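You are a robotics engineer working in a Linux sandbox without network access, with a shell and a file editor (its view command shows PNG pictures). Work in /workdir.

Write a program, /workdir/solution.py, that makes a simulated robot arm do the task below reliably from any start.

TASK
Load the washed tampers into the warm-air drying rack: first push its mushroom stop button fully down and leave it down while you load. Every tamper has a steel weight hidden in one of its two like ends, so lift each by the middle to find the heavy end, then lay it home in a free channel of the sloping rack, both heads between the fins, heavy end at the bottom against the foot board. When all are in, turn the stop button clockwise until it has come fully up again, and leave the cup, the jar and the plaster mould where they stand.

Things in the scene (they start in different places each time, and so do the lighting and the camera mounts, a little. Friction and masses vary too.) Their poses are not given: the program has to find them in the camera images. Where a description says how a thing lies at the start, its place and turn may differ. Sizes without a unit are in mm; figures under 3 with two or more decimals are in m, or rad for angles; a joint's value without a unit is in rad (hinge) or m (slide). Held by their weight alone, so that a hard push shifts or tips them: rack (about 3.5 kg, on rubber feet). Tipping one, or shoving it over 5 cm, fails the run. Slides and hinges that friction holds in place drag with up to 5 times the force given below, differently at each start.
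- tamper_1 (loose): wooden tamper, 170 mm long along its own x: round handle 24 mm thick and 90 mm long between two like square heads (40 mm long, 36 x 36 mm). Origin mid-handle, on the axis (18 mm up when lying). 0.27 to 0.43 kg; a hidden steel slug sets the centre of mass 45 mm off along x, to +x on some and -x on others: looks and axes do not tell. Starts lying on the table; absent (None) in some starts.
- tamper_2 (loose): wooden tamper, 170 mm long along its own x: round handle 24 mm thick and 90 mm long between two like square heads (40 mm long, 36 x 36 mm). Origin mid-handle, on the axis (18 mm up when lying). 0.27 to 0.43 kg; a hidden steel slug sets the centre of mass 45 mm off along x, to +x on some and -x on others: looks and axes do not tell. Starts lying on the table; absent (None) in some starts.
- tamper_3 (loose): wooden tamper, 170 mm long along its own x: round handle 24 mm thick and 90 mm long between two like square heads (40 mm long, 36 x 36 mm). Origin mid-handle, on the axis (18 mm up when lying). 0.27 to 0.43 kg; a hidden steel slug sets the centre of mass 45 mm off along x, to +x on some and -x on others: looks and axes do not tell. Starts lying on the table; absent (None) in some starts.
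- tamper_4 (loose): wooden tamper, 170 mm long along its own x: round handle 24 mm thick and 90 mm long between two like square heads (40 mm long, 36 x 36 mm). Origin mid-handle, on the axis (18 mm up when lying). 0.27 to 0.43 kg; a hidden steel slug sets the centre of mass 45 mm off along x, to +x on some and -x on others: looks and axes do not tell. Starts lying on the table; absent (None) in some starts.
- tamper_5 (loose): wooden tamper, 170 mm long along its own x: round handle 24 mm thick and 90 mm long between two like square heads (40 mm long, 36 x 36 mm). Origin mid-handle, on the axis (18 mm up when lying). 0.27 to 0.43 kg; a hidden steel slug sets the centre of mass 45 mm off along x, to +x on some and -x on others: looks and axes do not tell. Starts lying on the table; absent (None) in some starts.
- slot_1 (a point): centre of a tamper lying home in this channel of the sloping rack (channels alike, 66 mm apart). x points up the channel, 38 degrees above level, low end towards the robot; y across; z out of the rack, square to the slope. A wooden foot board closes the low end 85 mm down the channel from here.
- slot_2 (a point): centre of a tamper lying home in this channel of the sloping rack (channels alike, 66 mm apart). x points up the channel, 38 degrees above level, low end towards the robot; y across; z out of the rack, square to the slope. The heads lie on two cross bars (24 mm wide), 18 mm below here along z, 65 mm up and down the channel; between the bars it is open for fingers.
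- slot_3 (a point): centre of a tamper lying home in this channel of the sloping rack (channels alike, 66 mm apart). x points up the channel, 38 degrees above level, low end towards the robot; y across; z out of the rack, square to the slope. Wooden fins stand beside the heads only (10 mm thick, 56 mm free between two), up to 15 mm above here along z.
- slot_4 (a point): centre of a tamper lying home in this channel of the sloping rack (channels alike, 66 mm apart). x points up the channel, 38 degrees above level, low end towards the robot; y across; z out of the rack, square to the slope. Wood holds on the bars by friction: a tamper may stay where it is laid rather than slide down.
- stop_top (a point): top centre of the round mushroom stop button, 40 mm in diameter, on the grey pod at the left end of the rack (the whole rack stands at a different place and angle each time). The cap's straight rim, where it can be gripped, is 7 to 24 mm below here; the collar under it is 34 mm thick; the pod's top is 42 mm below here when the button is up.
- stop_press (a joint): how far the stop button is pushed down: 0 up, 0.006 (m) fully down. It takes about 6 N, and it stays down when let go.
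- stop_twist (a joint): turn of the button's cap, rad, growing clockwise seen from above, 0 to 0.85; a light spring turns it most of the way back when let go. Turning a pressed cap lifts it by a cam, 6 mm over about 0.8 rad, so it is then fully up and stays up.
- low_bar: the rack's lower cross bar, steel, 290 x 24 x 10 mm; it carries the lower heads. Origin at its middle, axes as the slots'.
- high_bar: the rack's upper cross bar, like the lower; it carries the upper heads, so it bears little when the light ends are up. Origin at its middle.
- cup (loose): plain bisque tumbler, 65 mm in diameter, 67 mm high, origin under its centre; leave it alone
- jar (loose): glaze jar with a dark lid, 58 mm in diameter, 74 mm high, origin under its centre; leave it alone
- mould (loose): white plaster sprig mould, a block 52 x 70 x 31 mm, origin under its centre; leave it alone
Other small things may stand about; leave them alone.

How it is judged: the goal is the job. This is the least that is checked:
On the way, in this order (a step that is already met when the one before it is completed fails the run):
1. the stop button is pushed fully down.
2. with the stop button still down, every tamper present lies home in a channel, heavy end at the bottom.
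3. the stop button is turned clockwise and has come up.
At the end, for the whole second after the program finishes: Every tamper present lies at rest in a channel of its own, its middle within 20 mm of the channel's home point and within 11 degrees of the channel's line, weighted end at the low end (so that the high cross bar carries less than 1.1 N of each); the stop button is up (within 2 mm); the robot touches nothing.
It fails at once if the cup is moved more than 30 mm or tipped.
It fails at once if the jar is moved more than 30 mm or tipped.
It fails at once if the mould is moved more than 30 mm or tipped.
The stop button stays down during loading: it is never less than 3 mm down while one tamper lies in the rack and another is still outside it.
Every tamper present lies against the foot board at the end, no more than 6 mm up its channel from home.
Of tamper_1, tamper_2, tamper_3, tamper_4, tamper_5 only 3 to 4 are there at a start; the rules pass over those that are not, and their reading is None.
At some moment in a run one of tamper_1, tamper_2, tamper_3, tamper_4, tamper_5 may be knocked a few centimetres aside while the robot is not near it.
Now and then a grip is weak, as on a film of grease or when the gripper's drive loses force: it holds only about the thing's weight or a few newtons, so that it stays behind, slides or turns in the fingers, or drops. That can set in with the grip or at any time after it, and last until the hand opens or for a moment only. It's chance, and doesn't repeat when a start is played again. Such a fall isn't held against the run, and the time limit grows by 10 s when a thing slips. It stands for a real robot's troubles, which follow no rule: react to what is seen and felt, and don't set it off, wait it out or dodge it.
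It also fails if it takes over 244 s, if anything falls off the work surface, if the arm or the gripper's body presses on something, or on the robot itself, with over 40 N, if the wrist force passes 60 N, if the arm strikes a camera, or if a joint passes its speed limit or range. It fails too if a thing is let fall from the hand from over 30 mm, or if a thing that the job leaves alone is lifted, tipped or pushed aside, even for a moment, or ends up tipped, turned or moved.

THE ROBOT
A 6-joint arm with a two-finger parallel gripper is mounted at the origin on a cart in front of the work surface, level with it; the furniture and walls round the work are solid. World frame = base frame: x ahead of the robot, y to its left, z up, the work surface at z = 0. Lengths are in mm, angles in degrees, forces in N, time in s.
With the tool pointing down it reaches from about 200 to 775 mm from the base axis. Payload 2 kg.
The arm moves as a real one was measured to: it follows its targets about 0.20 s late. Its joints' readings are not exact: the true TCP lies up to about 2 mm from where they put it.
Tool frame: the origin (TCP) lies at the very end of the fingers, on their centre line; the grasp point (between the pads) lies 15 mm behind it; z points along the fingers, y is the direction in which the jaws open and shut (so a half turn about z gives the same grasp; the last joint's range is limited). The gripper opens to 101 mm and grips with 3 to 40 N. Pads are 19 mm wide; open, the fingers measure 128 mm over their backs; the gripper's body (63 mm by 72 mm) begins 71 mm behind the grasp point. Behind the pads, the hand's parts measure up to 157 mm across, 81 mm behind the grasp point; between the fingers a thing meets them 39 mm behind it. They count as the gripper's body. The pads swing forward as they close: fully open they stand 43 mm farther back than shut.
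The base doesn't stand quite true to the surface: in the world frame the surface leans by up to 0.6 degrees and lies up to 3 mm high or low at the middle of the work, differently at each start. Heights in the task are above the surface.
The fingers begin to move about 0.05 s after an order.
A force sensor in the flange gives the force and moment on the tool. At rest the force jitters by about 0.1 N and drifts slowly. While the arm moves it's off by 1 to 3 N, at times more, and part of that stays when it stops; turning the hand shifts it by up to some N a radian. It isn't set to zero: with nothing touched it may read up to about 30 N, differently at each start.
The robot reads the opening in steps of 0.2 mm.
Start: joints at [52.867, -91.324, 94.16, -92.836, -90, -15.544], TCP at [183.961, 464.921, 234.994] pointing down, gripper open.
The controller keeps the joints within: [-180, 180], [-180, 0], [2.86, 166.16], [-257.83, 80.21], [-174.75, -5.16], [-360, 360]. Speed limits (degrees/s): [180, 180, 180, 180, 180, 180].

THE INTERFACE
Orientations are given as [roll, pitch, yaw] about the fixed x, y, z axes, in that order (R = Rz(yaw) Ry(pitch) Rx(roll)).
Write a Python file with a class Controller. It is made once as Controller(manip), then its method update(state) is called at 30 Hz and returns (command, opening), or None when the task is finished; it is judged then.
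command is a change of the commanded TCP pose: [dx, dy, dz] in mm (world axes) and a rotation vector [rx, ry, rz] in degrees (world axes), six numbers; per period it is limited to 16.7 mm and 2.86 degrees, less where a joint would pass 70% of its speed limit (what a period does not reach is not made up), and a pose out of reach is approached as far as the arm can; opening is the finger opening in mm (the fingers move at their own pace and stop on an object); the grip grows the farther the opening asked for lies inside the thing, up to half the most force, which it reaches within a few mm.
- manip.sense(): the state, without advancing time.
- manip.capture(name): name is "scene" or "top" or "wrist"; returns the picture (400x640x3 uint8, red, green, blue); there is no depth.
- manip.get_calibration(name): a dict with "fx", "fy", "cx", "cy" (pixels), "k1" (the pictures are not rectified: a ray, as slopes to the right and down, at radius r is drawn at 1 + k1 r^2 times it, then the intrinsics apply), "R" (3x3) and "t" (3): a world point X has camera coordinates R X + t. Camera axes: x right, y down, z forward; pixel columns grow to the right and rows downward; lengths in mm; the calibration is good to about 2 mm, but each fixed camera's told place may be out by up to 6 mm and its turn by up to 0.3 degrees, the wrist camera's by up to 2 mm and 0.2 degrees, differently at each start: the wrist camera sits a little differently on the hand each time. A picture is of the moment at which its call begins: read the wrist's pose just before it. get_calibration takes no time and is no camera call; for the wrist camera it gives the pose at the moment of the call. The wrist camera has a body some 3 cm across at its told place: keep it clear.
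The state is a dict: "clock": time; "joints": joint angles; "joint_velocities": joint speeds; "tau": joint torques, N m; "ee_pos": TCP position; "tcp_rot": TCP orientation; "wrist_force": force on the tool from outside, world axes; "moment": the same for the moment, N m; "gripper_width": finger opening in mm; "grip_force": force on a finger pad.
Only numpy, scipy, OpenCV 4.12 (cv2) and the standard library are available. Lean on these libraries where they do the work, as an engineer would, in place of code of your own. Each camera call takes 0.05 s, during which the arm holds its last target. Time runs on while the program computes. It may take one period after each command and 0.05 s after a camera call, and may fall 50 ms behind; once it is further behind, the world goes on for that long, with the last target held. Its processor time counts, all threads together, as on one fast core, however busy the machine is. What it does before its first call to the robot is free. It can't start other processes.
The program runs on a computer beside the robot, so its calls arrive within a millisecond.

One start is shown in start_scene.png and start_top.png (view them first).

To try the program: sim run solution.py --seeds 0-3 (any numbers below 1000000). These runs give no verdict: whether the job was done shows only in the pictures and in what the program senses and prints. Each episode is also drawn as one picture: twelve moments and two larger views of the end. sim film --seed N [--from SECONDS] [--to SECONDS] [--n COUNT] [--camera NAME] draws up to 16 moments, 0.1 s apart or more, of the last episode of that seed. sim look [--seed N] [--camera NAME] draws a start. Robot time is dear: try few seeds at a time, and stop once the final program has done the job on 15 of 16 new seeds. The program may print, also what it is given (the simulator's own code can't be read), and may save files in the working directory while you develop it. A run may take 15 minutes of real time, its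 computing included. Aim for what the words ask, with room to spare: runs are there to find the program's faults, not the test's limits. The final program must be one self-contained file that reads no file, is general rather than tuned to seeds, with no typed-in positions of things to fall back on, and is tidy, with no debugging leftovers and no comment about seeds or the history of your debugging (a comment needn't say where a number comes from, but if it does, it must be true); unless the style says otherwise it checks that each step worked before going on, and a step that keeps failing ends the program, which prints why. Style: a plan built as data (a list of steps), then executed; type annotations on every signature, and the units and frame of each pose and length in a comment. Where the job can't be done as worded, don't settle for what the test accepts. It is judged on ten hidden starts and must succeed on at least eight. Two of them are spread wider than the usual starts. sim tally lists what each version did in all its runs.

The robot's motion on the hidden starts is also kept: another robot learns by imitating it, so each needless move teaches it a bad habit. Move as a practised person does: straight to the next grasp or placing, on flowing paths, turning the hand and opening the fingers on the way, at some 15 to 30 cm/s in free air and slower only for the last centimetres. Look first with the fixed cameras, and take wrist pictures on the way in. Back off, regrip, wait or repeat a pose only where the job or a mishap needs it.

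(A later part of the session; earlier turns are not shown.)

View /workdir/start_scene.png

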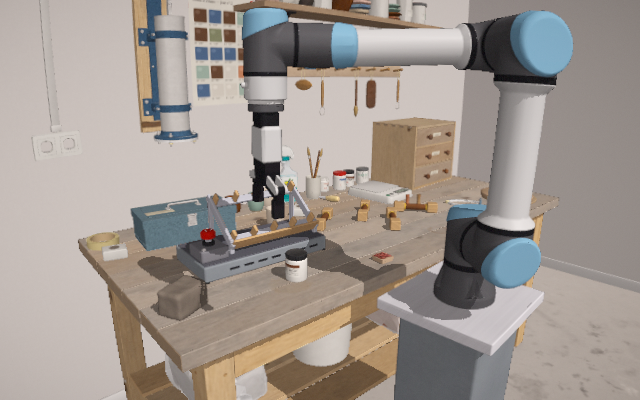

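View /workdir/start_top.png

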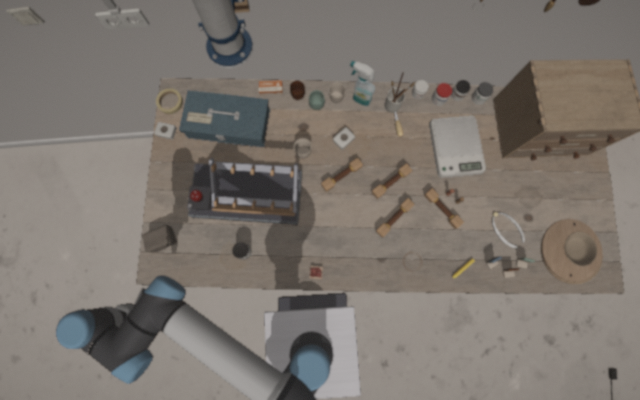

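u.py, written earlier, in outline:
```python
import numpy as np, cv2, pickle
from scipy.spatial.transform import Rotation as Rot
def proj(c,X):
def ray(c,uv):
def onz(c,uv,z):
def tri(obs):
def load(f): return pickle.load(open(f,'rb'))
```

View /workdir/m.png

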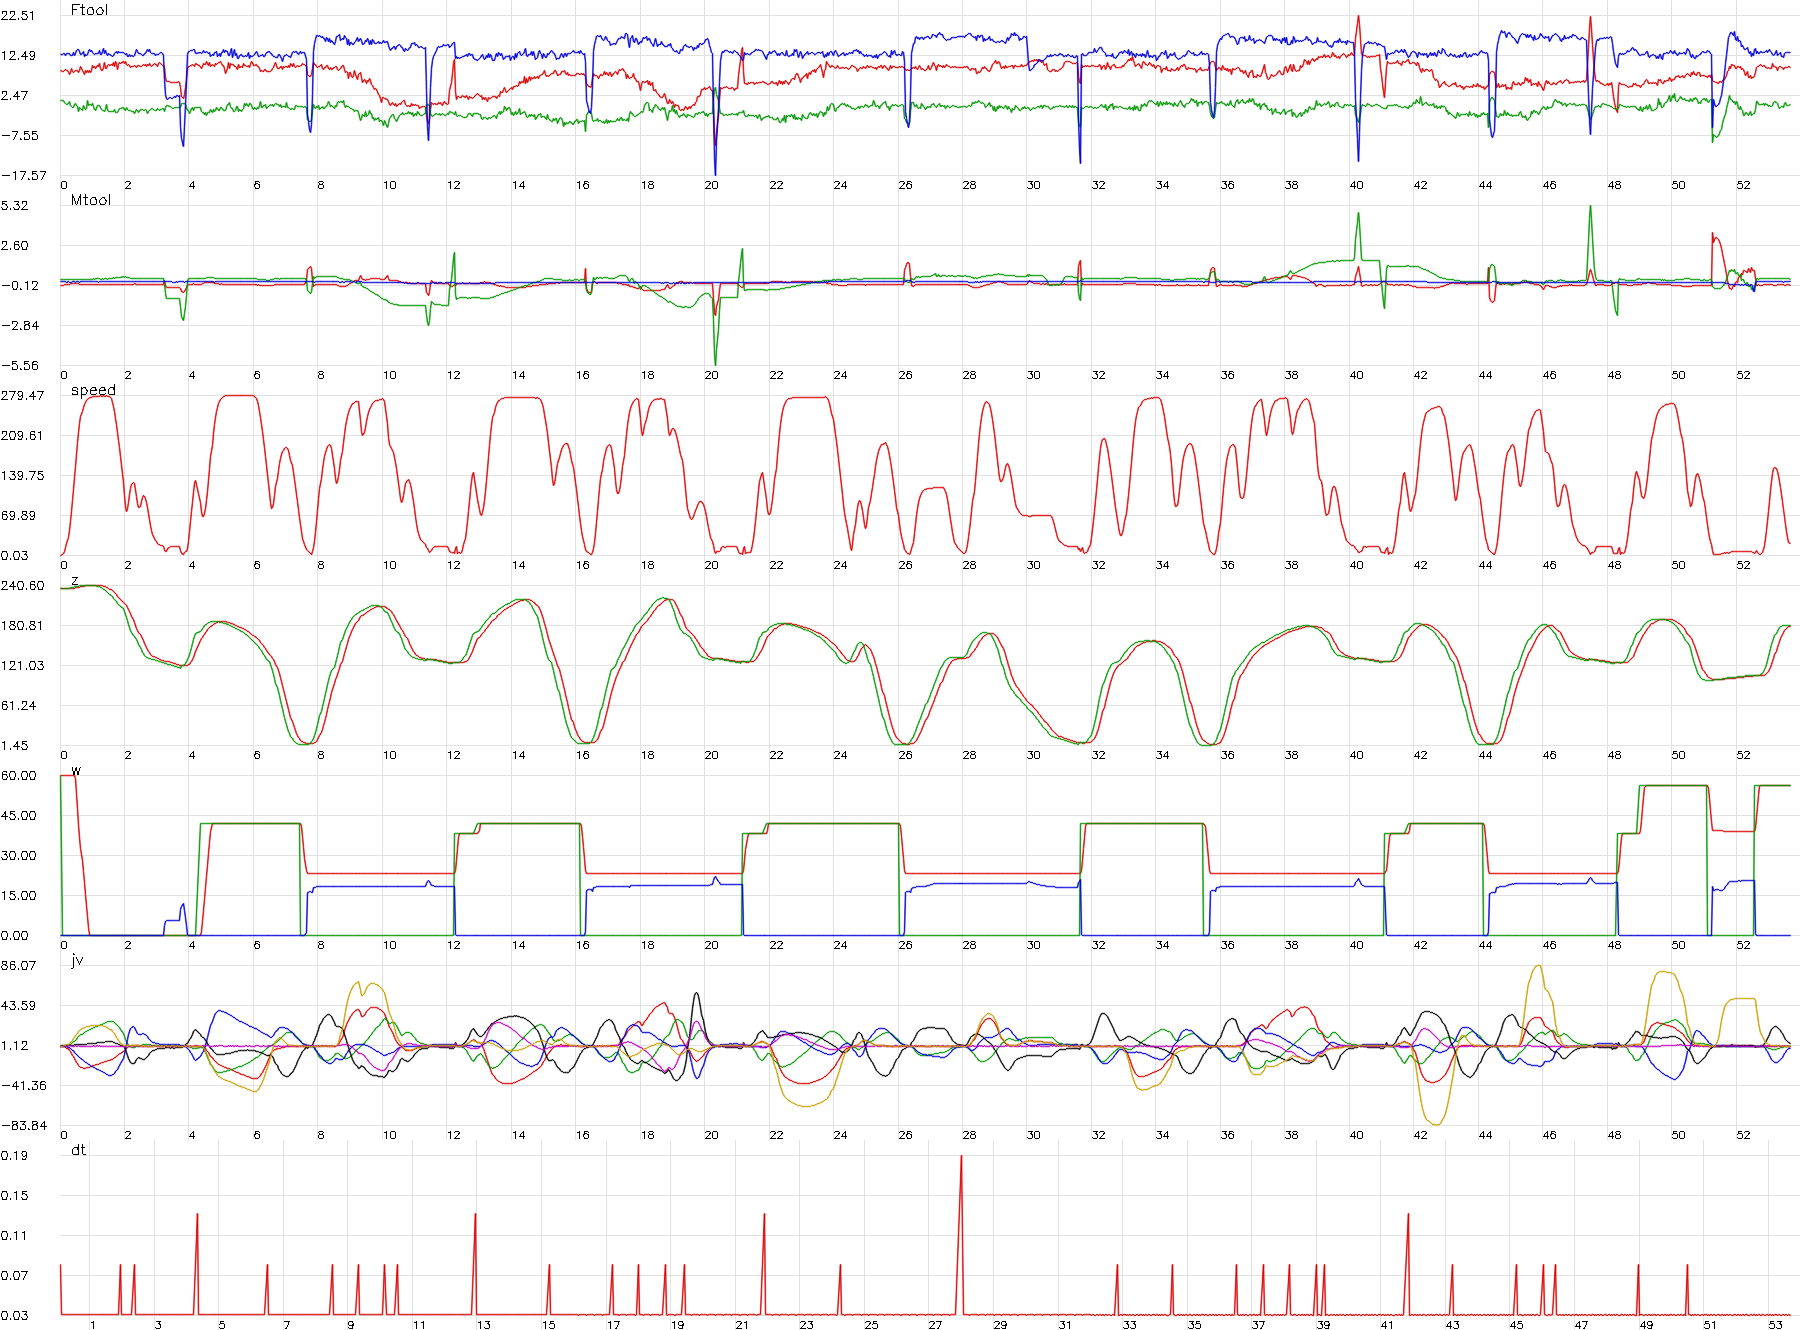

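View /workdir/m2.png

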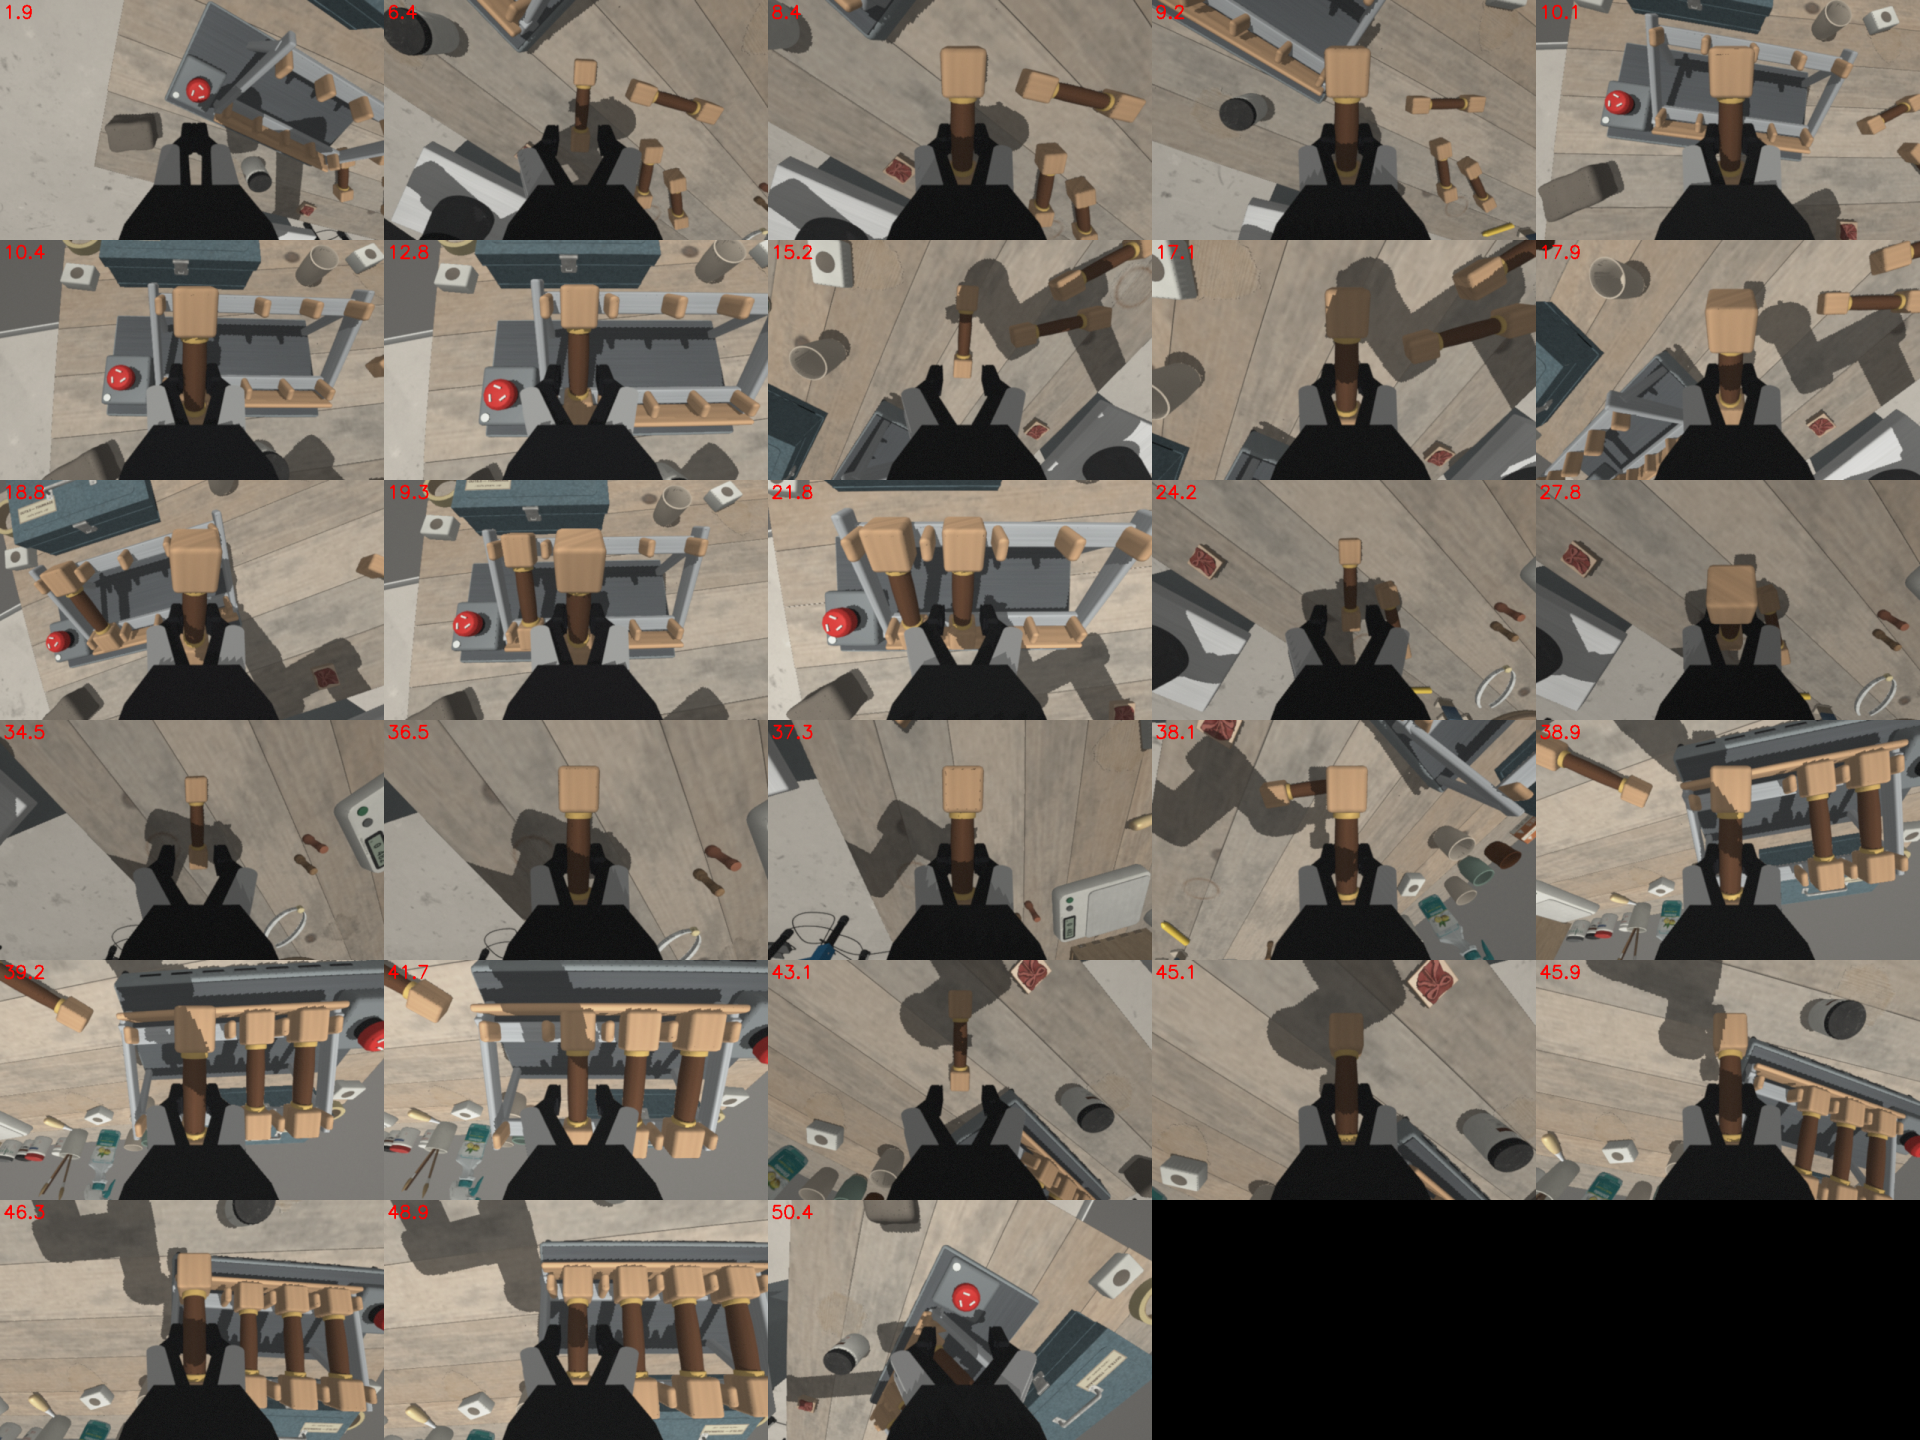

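```bash
cd /workdir; cat > lib.py <<'E'
from u import *
exec(open('solution.py').read())
class M:
    def __init__(s,p): s.p=p
    def sense(s): return s.p[2]
    def capture(s,n): return s.p[0]
    def get_calibration(s,n): return s.p[1]
def draw(v,im,parts,fr,k):
    for p in parts:
        h=cv2.convexHull((v.project(fr.to_parent(p.points))*k+(k-1)/2).astype('float32'))
        cv2.polylines(im,[np.round(h*8).astype('int32')],True,(0,255,0),1,cv2.LINE_AA,3)
def pic(L,t,n='wrist'): return min((p for p in L['pics'] if p[3]==n),key=lambda p:abs(p[2]['clock']-t))
def view(p): return Arm(M(p)).look(p[3])
E
cat > t6.py <<'E'
from lib import *
L=load('data/run_4095.pk');I=[]
for t in (2.3,4.2,53.7):
    p=pic(L,t,'scene');v=view(p);cap=np.array([576.2,408.7,126.7,0,0]);c=v.project(cap[:3]).astype(int)
    q,s=fit_outline([v],[CAP],cap,(.7,.7,6,0,0),(10,5,4));e=find_edges(v,[CAP],rod_frame(q),4);print(q,s,e.sought,len(e.points),e.misses(rod_frame(q)).round(1))
    im=cv2.resize(p[0][...,::-1],None,fx=8,fy=8,interpolation=2);draw(v,im,[CAP],rod_frame(q),8);I.append(im[8*c[1]-240:8*c[1]+240,8*c[0]-240:8*c[0]+240])
    r=p[0][c[1]-15:c[1]+20,c[0]-16:c[0]+17].astype(float);f=v.features[c[1]-15:c[1]+20,c[0]-16:c[0]+17,RED];w=np.clip((f-.45)/.3,0,1);print((w.sum(1)@np.arange(35))/w.sum(),w.sum())
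cv2.imwrite('m2.png',np.hstack(I))
v=view(pic(L,24.2));print(lying_tampers(v,np.array([390,-265,18.]),(140,140)))
for i,p in enumerate(L['pics']):
    if p[3]=='top':
        v=view(p);LIKE_A_TAMPER=0.003;T=lying_tampers(v,np.array([500,0,22.]),(330,660));print(np.array(T).round().tolist(),likeness(v,placed(np.array(T),TAMPER_PROBES)).round(3))
log=L['log'];g=lambda k:np.array([l[k] for l in log]);t=g('clock');R=Rot.from_euler('xyz',g('tcp_rot'),degrees=True);F=R.inv().apply(g('wrist_force'));Mo=R.inv().apply(g('moment'))
S=[]
for a,b in((15.8,19.6),(43.8,46.6),(50.8,53)):
    k=(t>a)&(t<b);S+=[('F',t[k],F[k]),('M',t[k],Mo[k] if a<50 else Mo[k,2]),('grip',t[k],g('grip_force')[k].clip(16,22)),('z',t[k],g('ee_pos')[k,2].clip(0,10 if a<50 else 112))]
plot(S,H=140)
E
python3 t6.py
```

View /workdir/m.png

View /workdir/m2.png

```text
[576.17546531 408.65264285 126.18524243   0.           0.        ] 0.45 15 10 [0.5 0.7 0.4 0.5 0.2 0.4 0.6 1.  1.2 1.2]
20.780844366622684 128.21468
[576.13722912 408.63324801 121.41922314   0.           0.        ] 0.45 15 9 [ 0.1 -0.3 -0.6 -0.4  0.7  0.6  0.6  1.   0.7]
23.143563640022446 136.89893
[576.17957778 408.67229918 124.75402722   0.           0.        ] 0.7 15 11 [0.5 0.5 0.2 0.4 0.3 0.5 0.6 1.1 1.2 0.7 0.1]
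21.16958792959199 135.06764
[array([ 382. , -279. ,   18. ,   37.5,    0. ])]
[[392.0, -264.0, 22.0, 38.0, 0.0], [380.0, -384.0, 22.0, 52.0, 0.0], [542.0, -186.0, 22.0, 112.0, 0.0], [434.0, -54.0, 22.0, 30.0, 0.0]] [0.114 0.107 0.098 0.093]
[[392.0, -264.0, 22.0, 38.0, 0.0], [380.0, -384.0, 22.0, 52.0, 0.0], [542.0, -186.0, 22.0, 112.0, 0.0], [434.0, -54.0, 22.0, 38.0, 0.0]] [0.112 0.106 0.097 0.093]
[[392.0, -264.0, 22.0, 38.0, 0.0], [380.0, -384.0, 22.0, 52.0, 0.0], [542.0, -186.0, 22.0, 112.0, 0.0], [620.0, 336.0, 22.0, 15.0, 0.0]] [0.112 0.109 0.097 0.063]
[[392.0, -264.0, 22.0, 38.0, 0.0], [380.0, -384.0, 22.0, 52.0, 0.0], [614.0, 276.0, 22.0, 0.0, 0.0]] [0.113 0.109 0.081]
[[626.0, 342.0, 22.0, 0.0, 0.0], [614.0, 270.0, 22.0, 0.0, 0.0], [380.0, -384.0, 22.0, 52.0, 0.0]] [0.133 0.121 0.107]
[[626.0, 342.0, 22.0, 0.0, 0.0], [434.0, -60.0, 22.0, 38.0, 0.0], [596.0, 192.0, 22.0, 8.0, 0.0]] [0.133 0.098 0.066]
```

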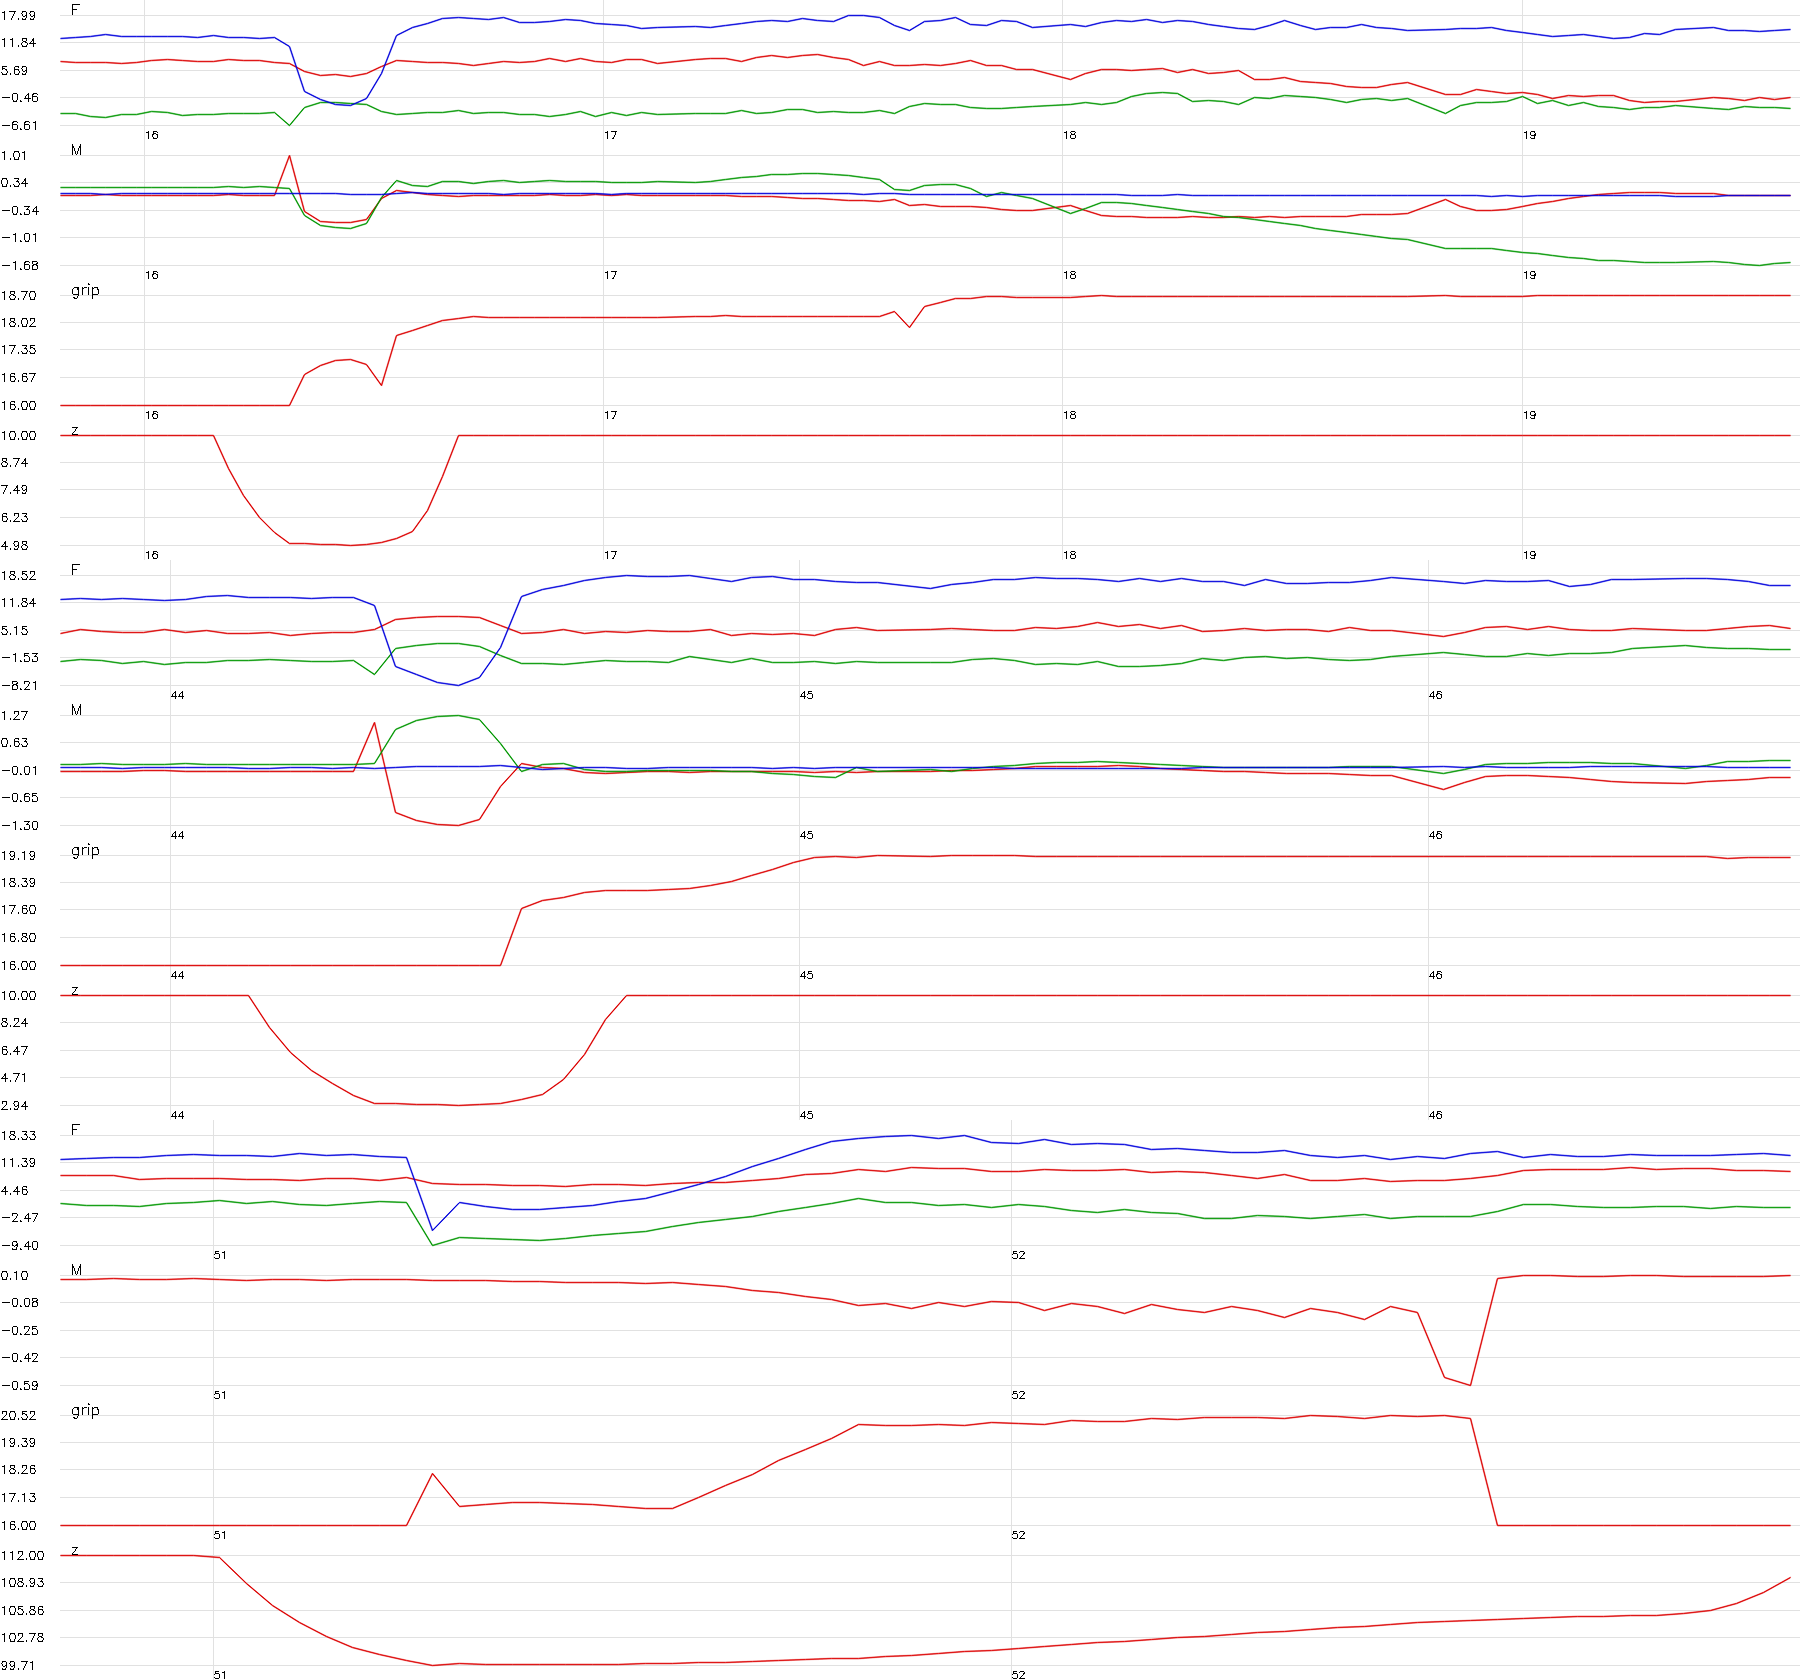

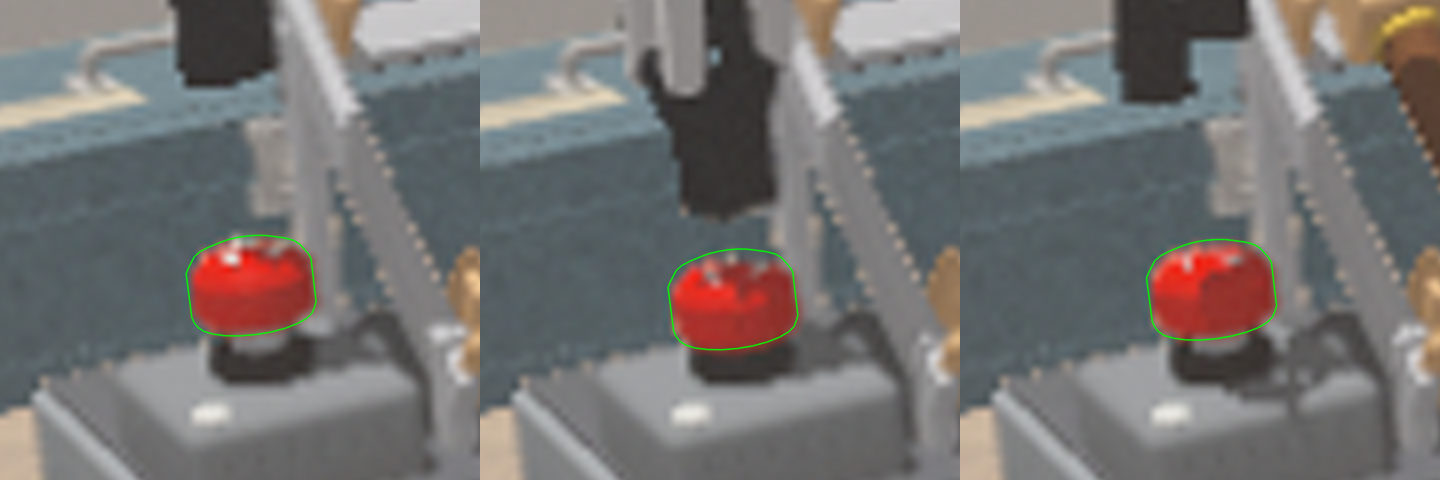

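```bash
cd /workdir; cat > t7.py <<'E'
from lib import *
L=load('data/run_4095.pk')
for t in (2.3,4.2,53.7):
    p=pic(L,t,'scene');v=view(p);c=v.project(np.array([576.2,408.7,126.7])).astype(int)
    print(v.features[c[1]-4:c[1]+16,c[0]-3:c[0]+4,RED].mean(1).round(2))
    f=v.features[c[1]+5:c[1]+20,c[0]-4:c[0]+5,RED];print(np.clip((f-.3)/.6,0,1).sum(0).mean())
    f=v.features[c[1]+12:c[1]+26,c[0]-10:c[0]-1,BRIGHT];f=np.clip(f-np.median(f)-.1,0,1);print('lamp',f.sum(1)@np.arange(14)/f.sum())
j=Job.__new__(Job);j.arm=Arm(M(pic(L,24.2)));j.rack=np.array([574.9,210,136.5,-11.8,38]);j.loaded={99.,33.};j.lying=[np.array([380,-384,18,52.5,0.])]
print(j.grasp_for(np.array([387.5,-266.5,15.7,37.3,.2])),len(RACK_SOLID),len(TAMPER_SOLID))
print([ (round(l['clock'],1),l['p'].round(1).tolist()) for l in L['log'] if 26<l['clock']<26.1 or 51.3<l['clock']<52.8][::3])
E
python3 t7.py
```

```text
[-0.06 -0.09 -0.07  0.06  0.29  0.6   0.92  1.27  1.39  1.35  1.24  1.13
  1.1   1.09  0.93  0.52  0.18  0.06  0.06  0.06]
6.2407217
lamp 9.085580392327394
[ 0.01 -0.04 -0.1  -0.11 -0.11 -0.02  0.23  0.57  0.79  1.01  1.26  1.34
  1.28  1.16  1.11  1.1   1.05  0.84  0.41  0.13]
8.882
lamp 9.089389512608015
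[-0.06 -0.09 -0.1  -0.02  0.28  0.63  0.94  1.17  1.27  1.24  1.17  1.11
  1.08  1.07  1.03  0.78  0.39  0.12  0.06  0.07]
6.8455505
lamp 9.087139337300204
(array([ 405.00041658, -253.16825519,    1.7       ,   37.3       ,
          0.        ,    0.        ]), 42.0, False) 2618 432
[(26.0, [404.9, -253.1, 1.7, 37.3, 0.0, 0.0]), (51.3, [580.3, 412.3, 98.7, 102.9, 0.0, 0.0]), (51.4, [580.0, 412.2, 99.2, 99.3, 0.0, 0.0]), (51.5, [579.7, 412.1, 100.1, 94.2, 0.0, 0.0]), (51.6, [579.4, 412.0, 101.0, 89.1, 0.0, 0.0]), (51.7, [579.3, 411.9, 101.8, 84.0, 0.0, 0.0]), (51.8, [579.3, 412.0, 102.3, 78.9, 0.0, 0.0]), (51.9, [579.3, 412.1, 102.8, 73.8, 0.0, 0.0]), (52.0, [579.3, 412.2, 103.2, 68.7, 0.0, 0.0]), (52.1, [579.3, 412.2, 103.7, 63.6, 0.0, 0.0]), (52.2, [579.2, 412.3, 104.3, 58.5, 0.0, 0.0]), (52.3, [579.1, 412.4, 104.8, 53.4, 0.0, 0.0]), (52.4, [579.0, 412.5, 105.2, 48.3, 0.0, 0.0]), (52.5, [578.9, 412.6, 105.2, 43.2, 0.0, 0.0]), (52.6, [578.9, 412.6, 105.2, 43.2, 0.0, 0.0]), (52.7, [578.9, 412.6, 105.7, 43.2, 0.0, 0.0])]
```

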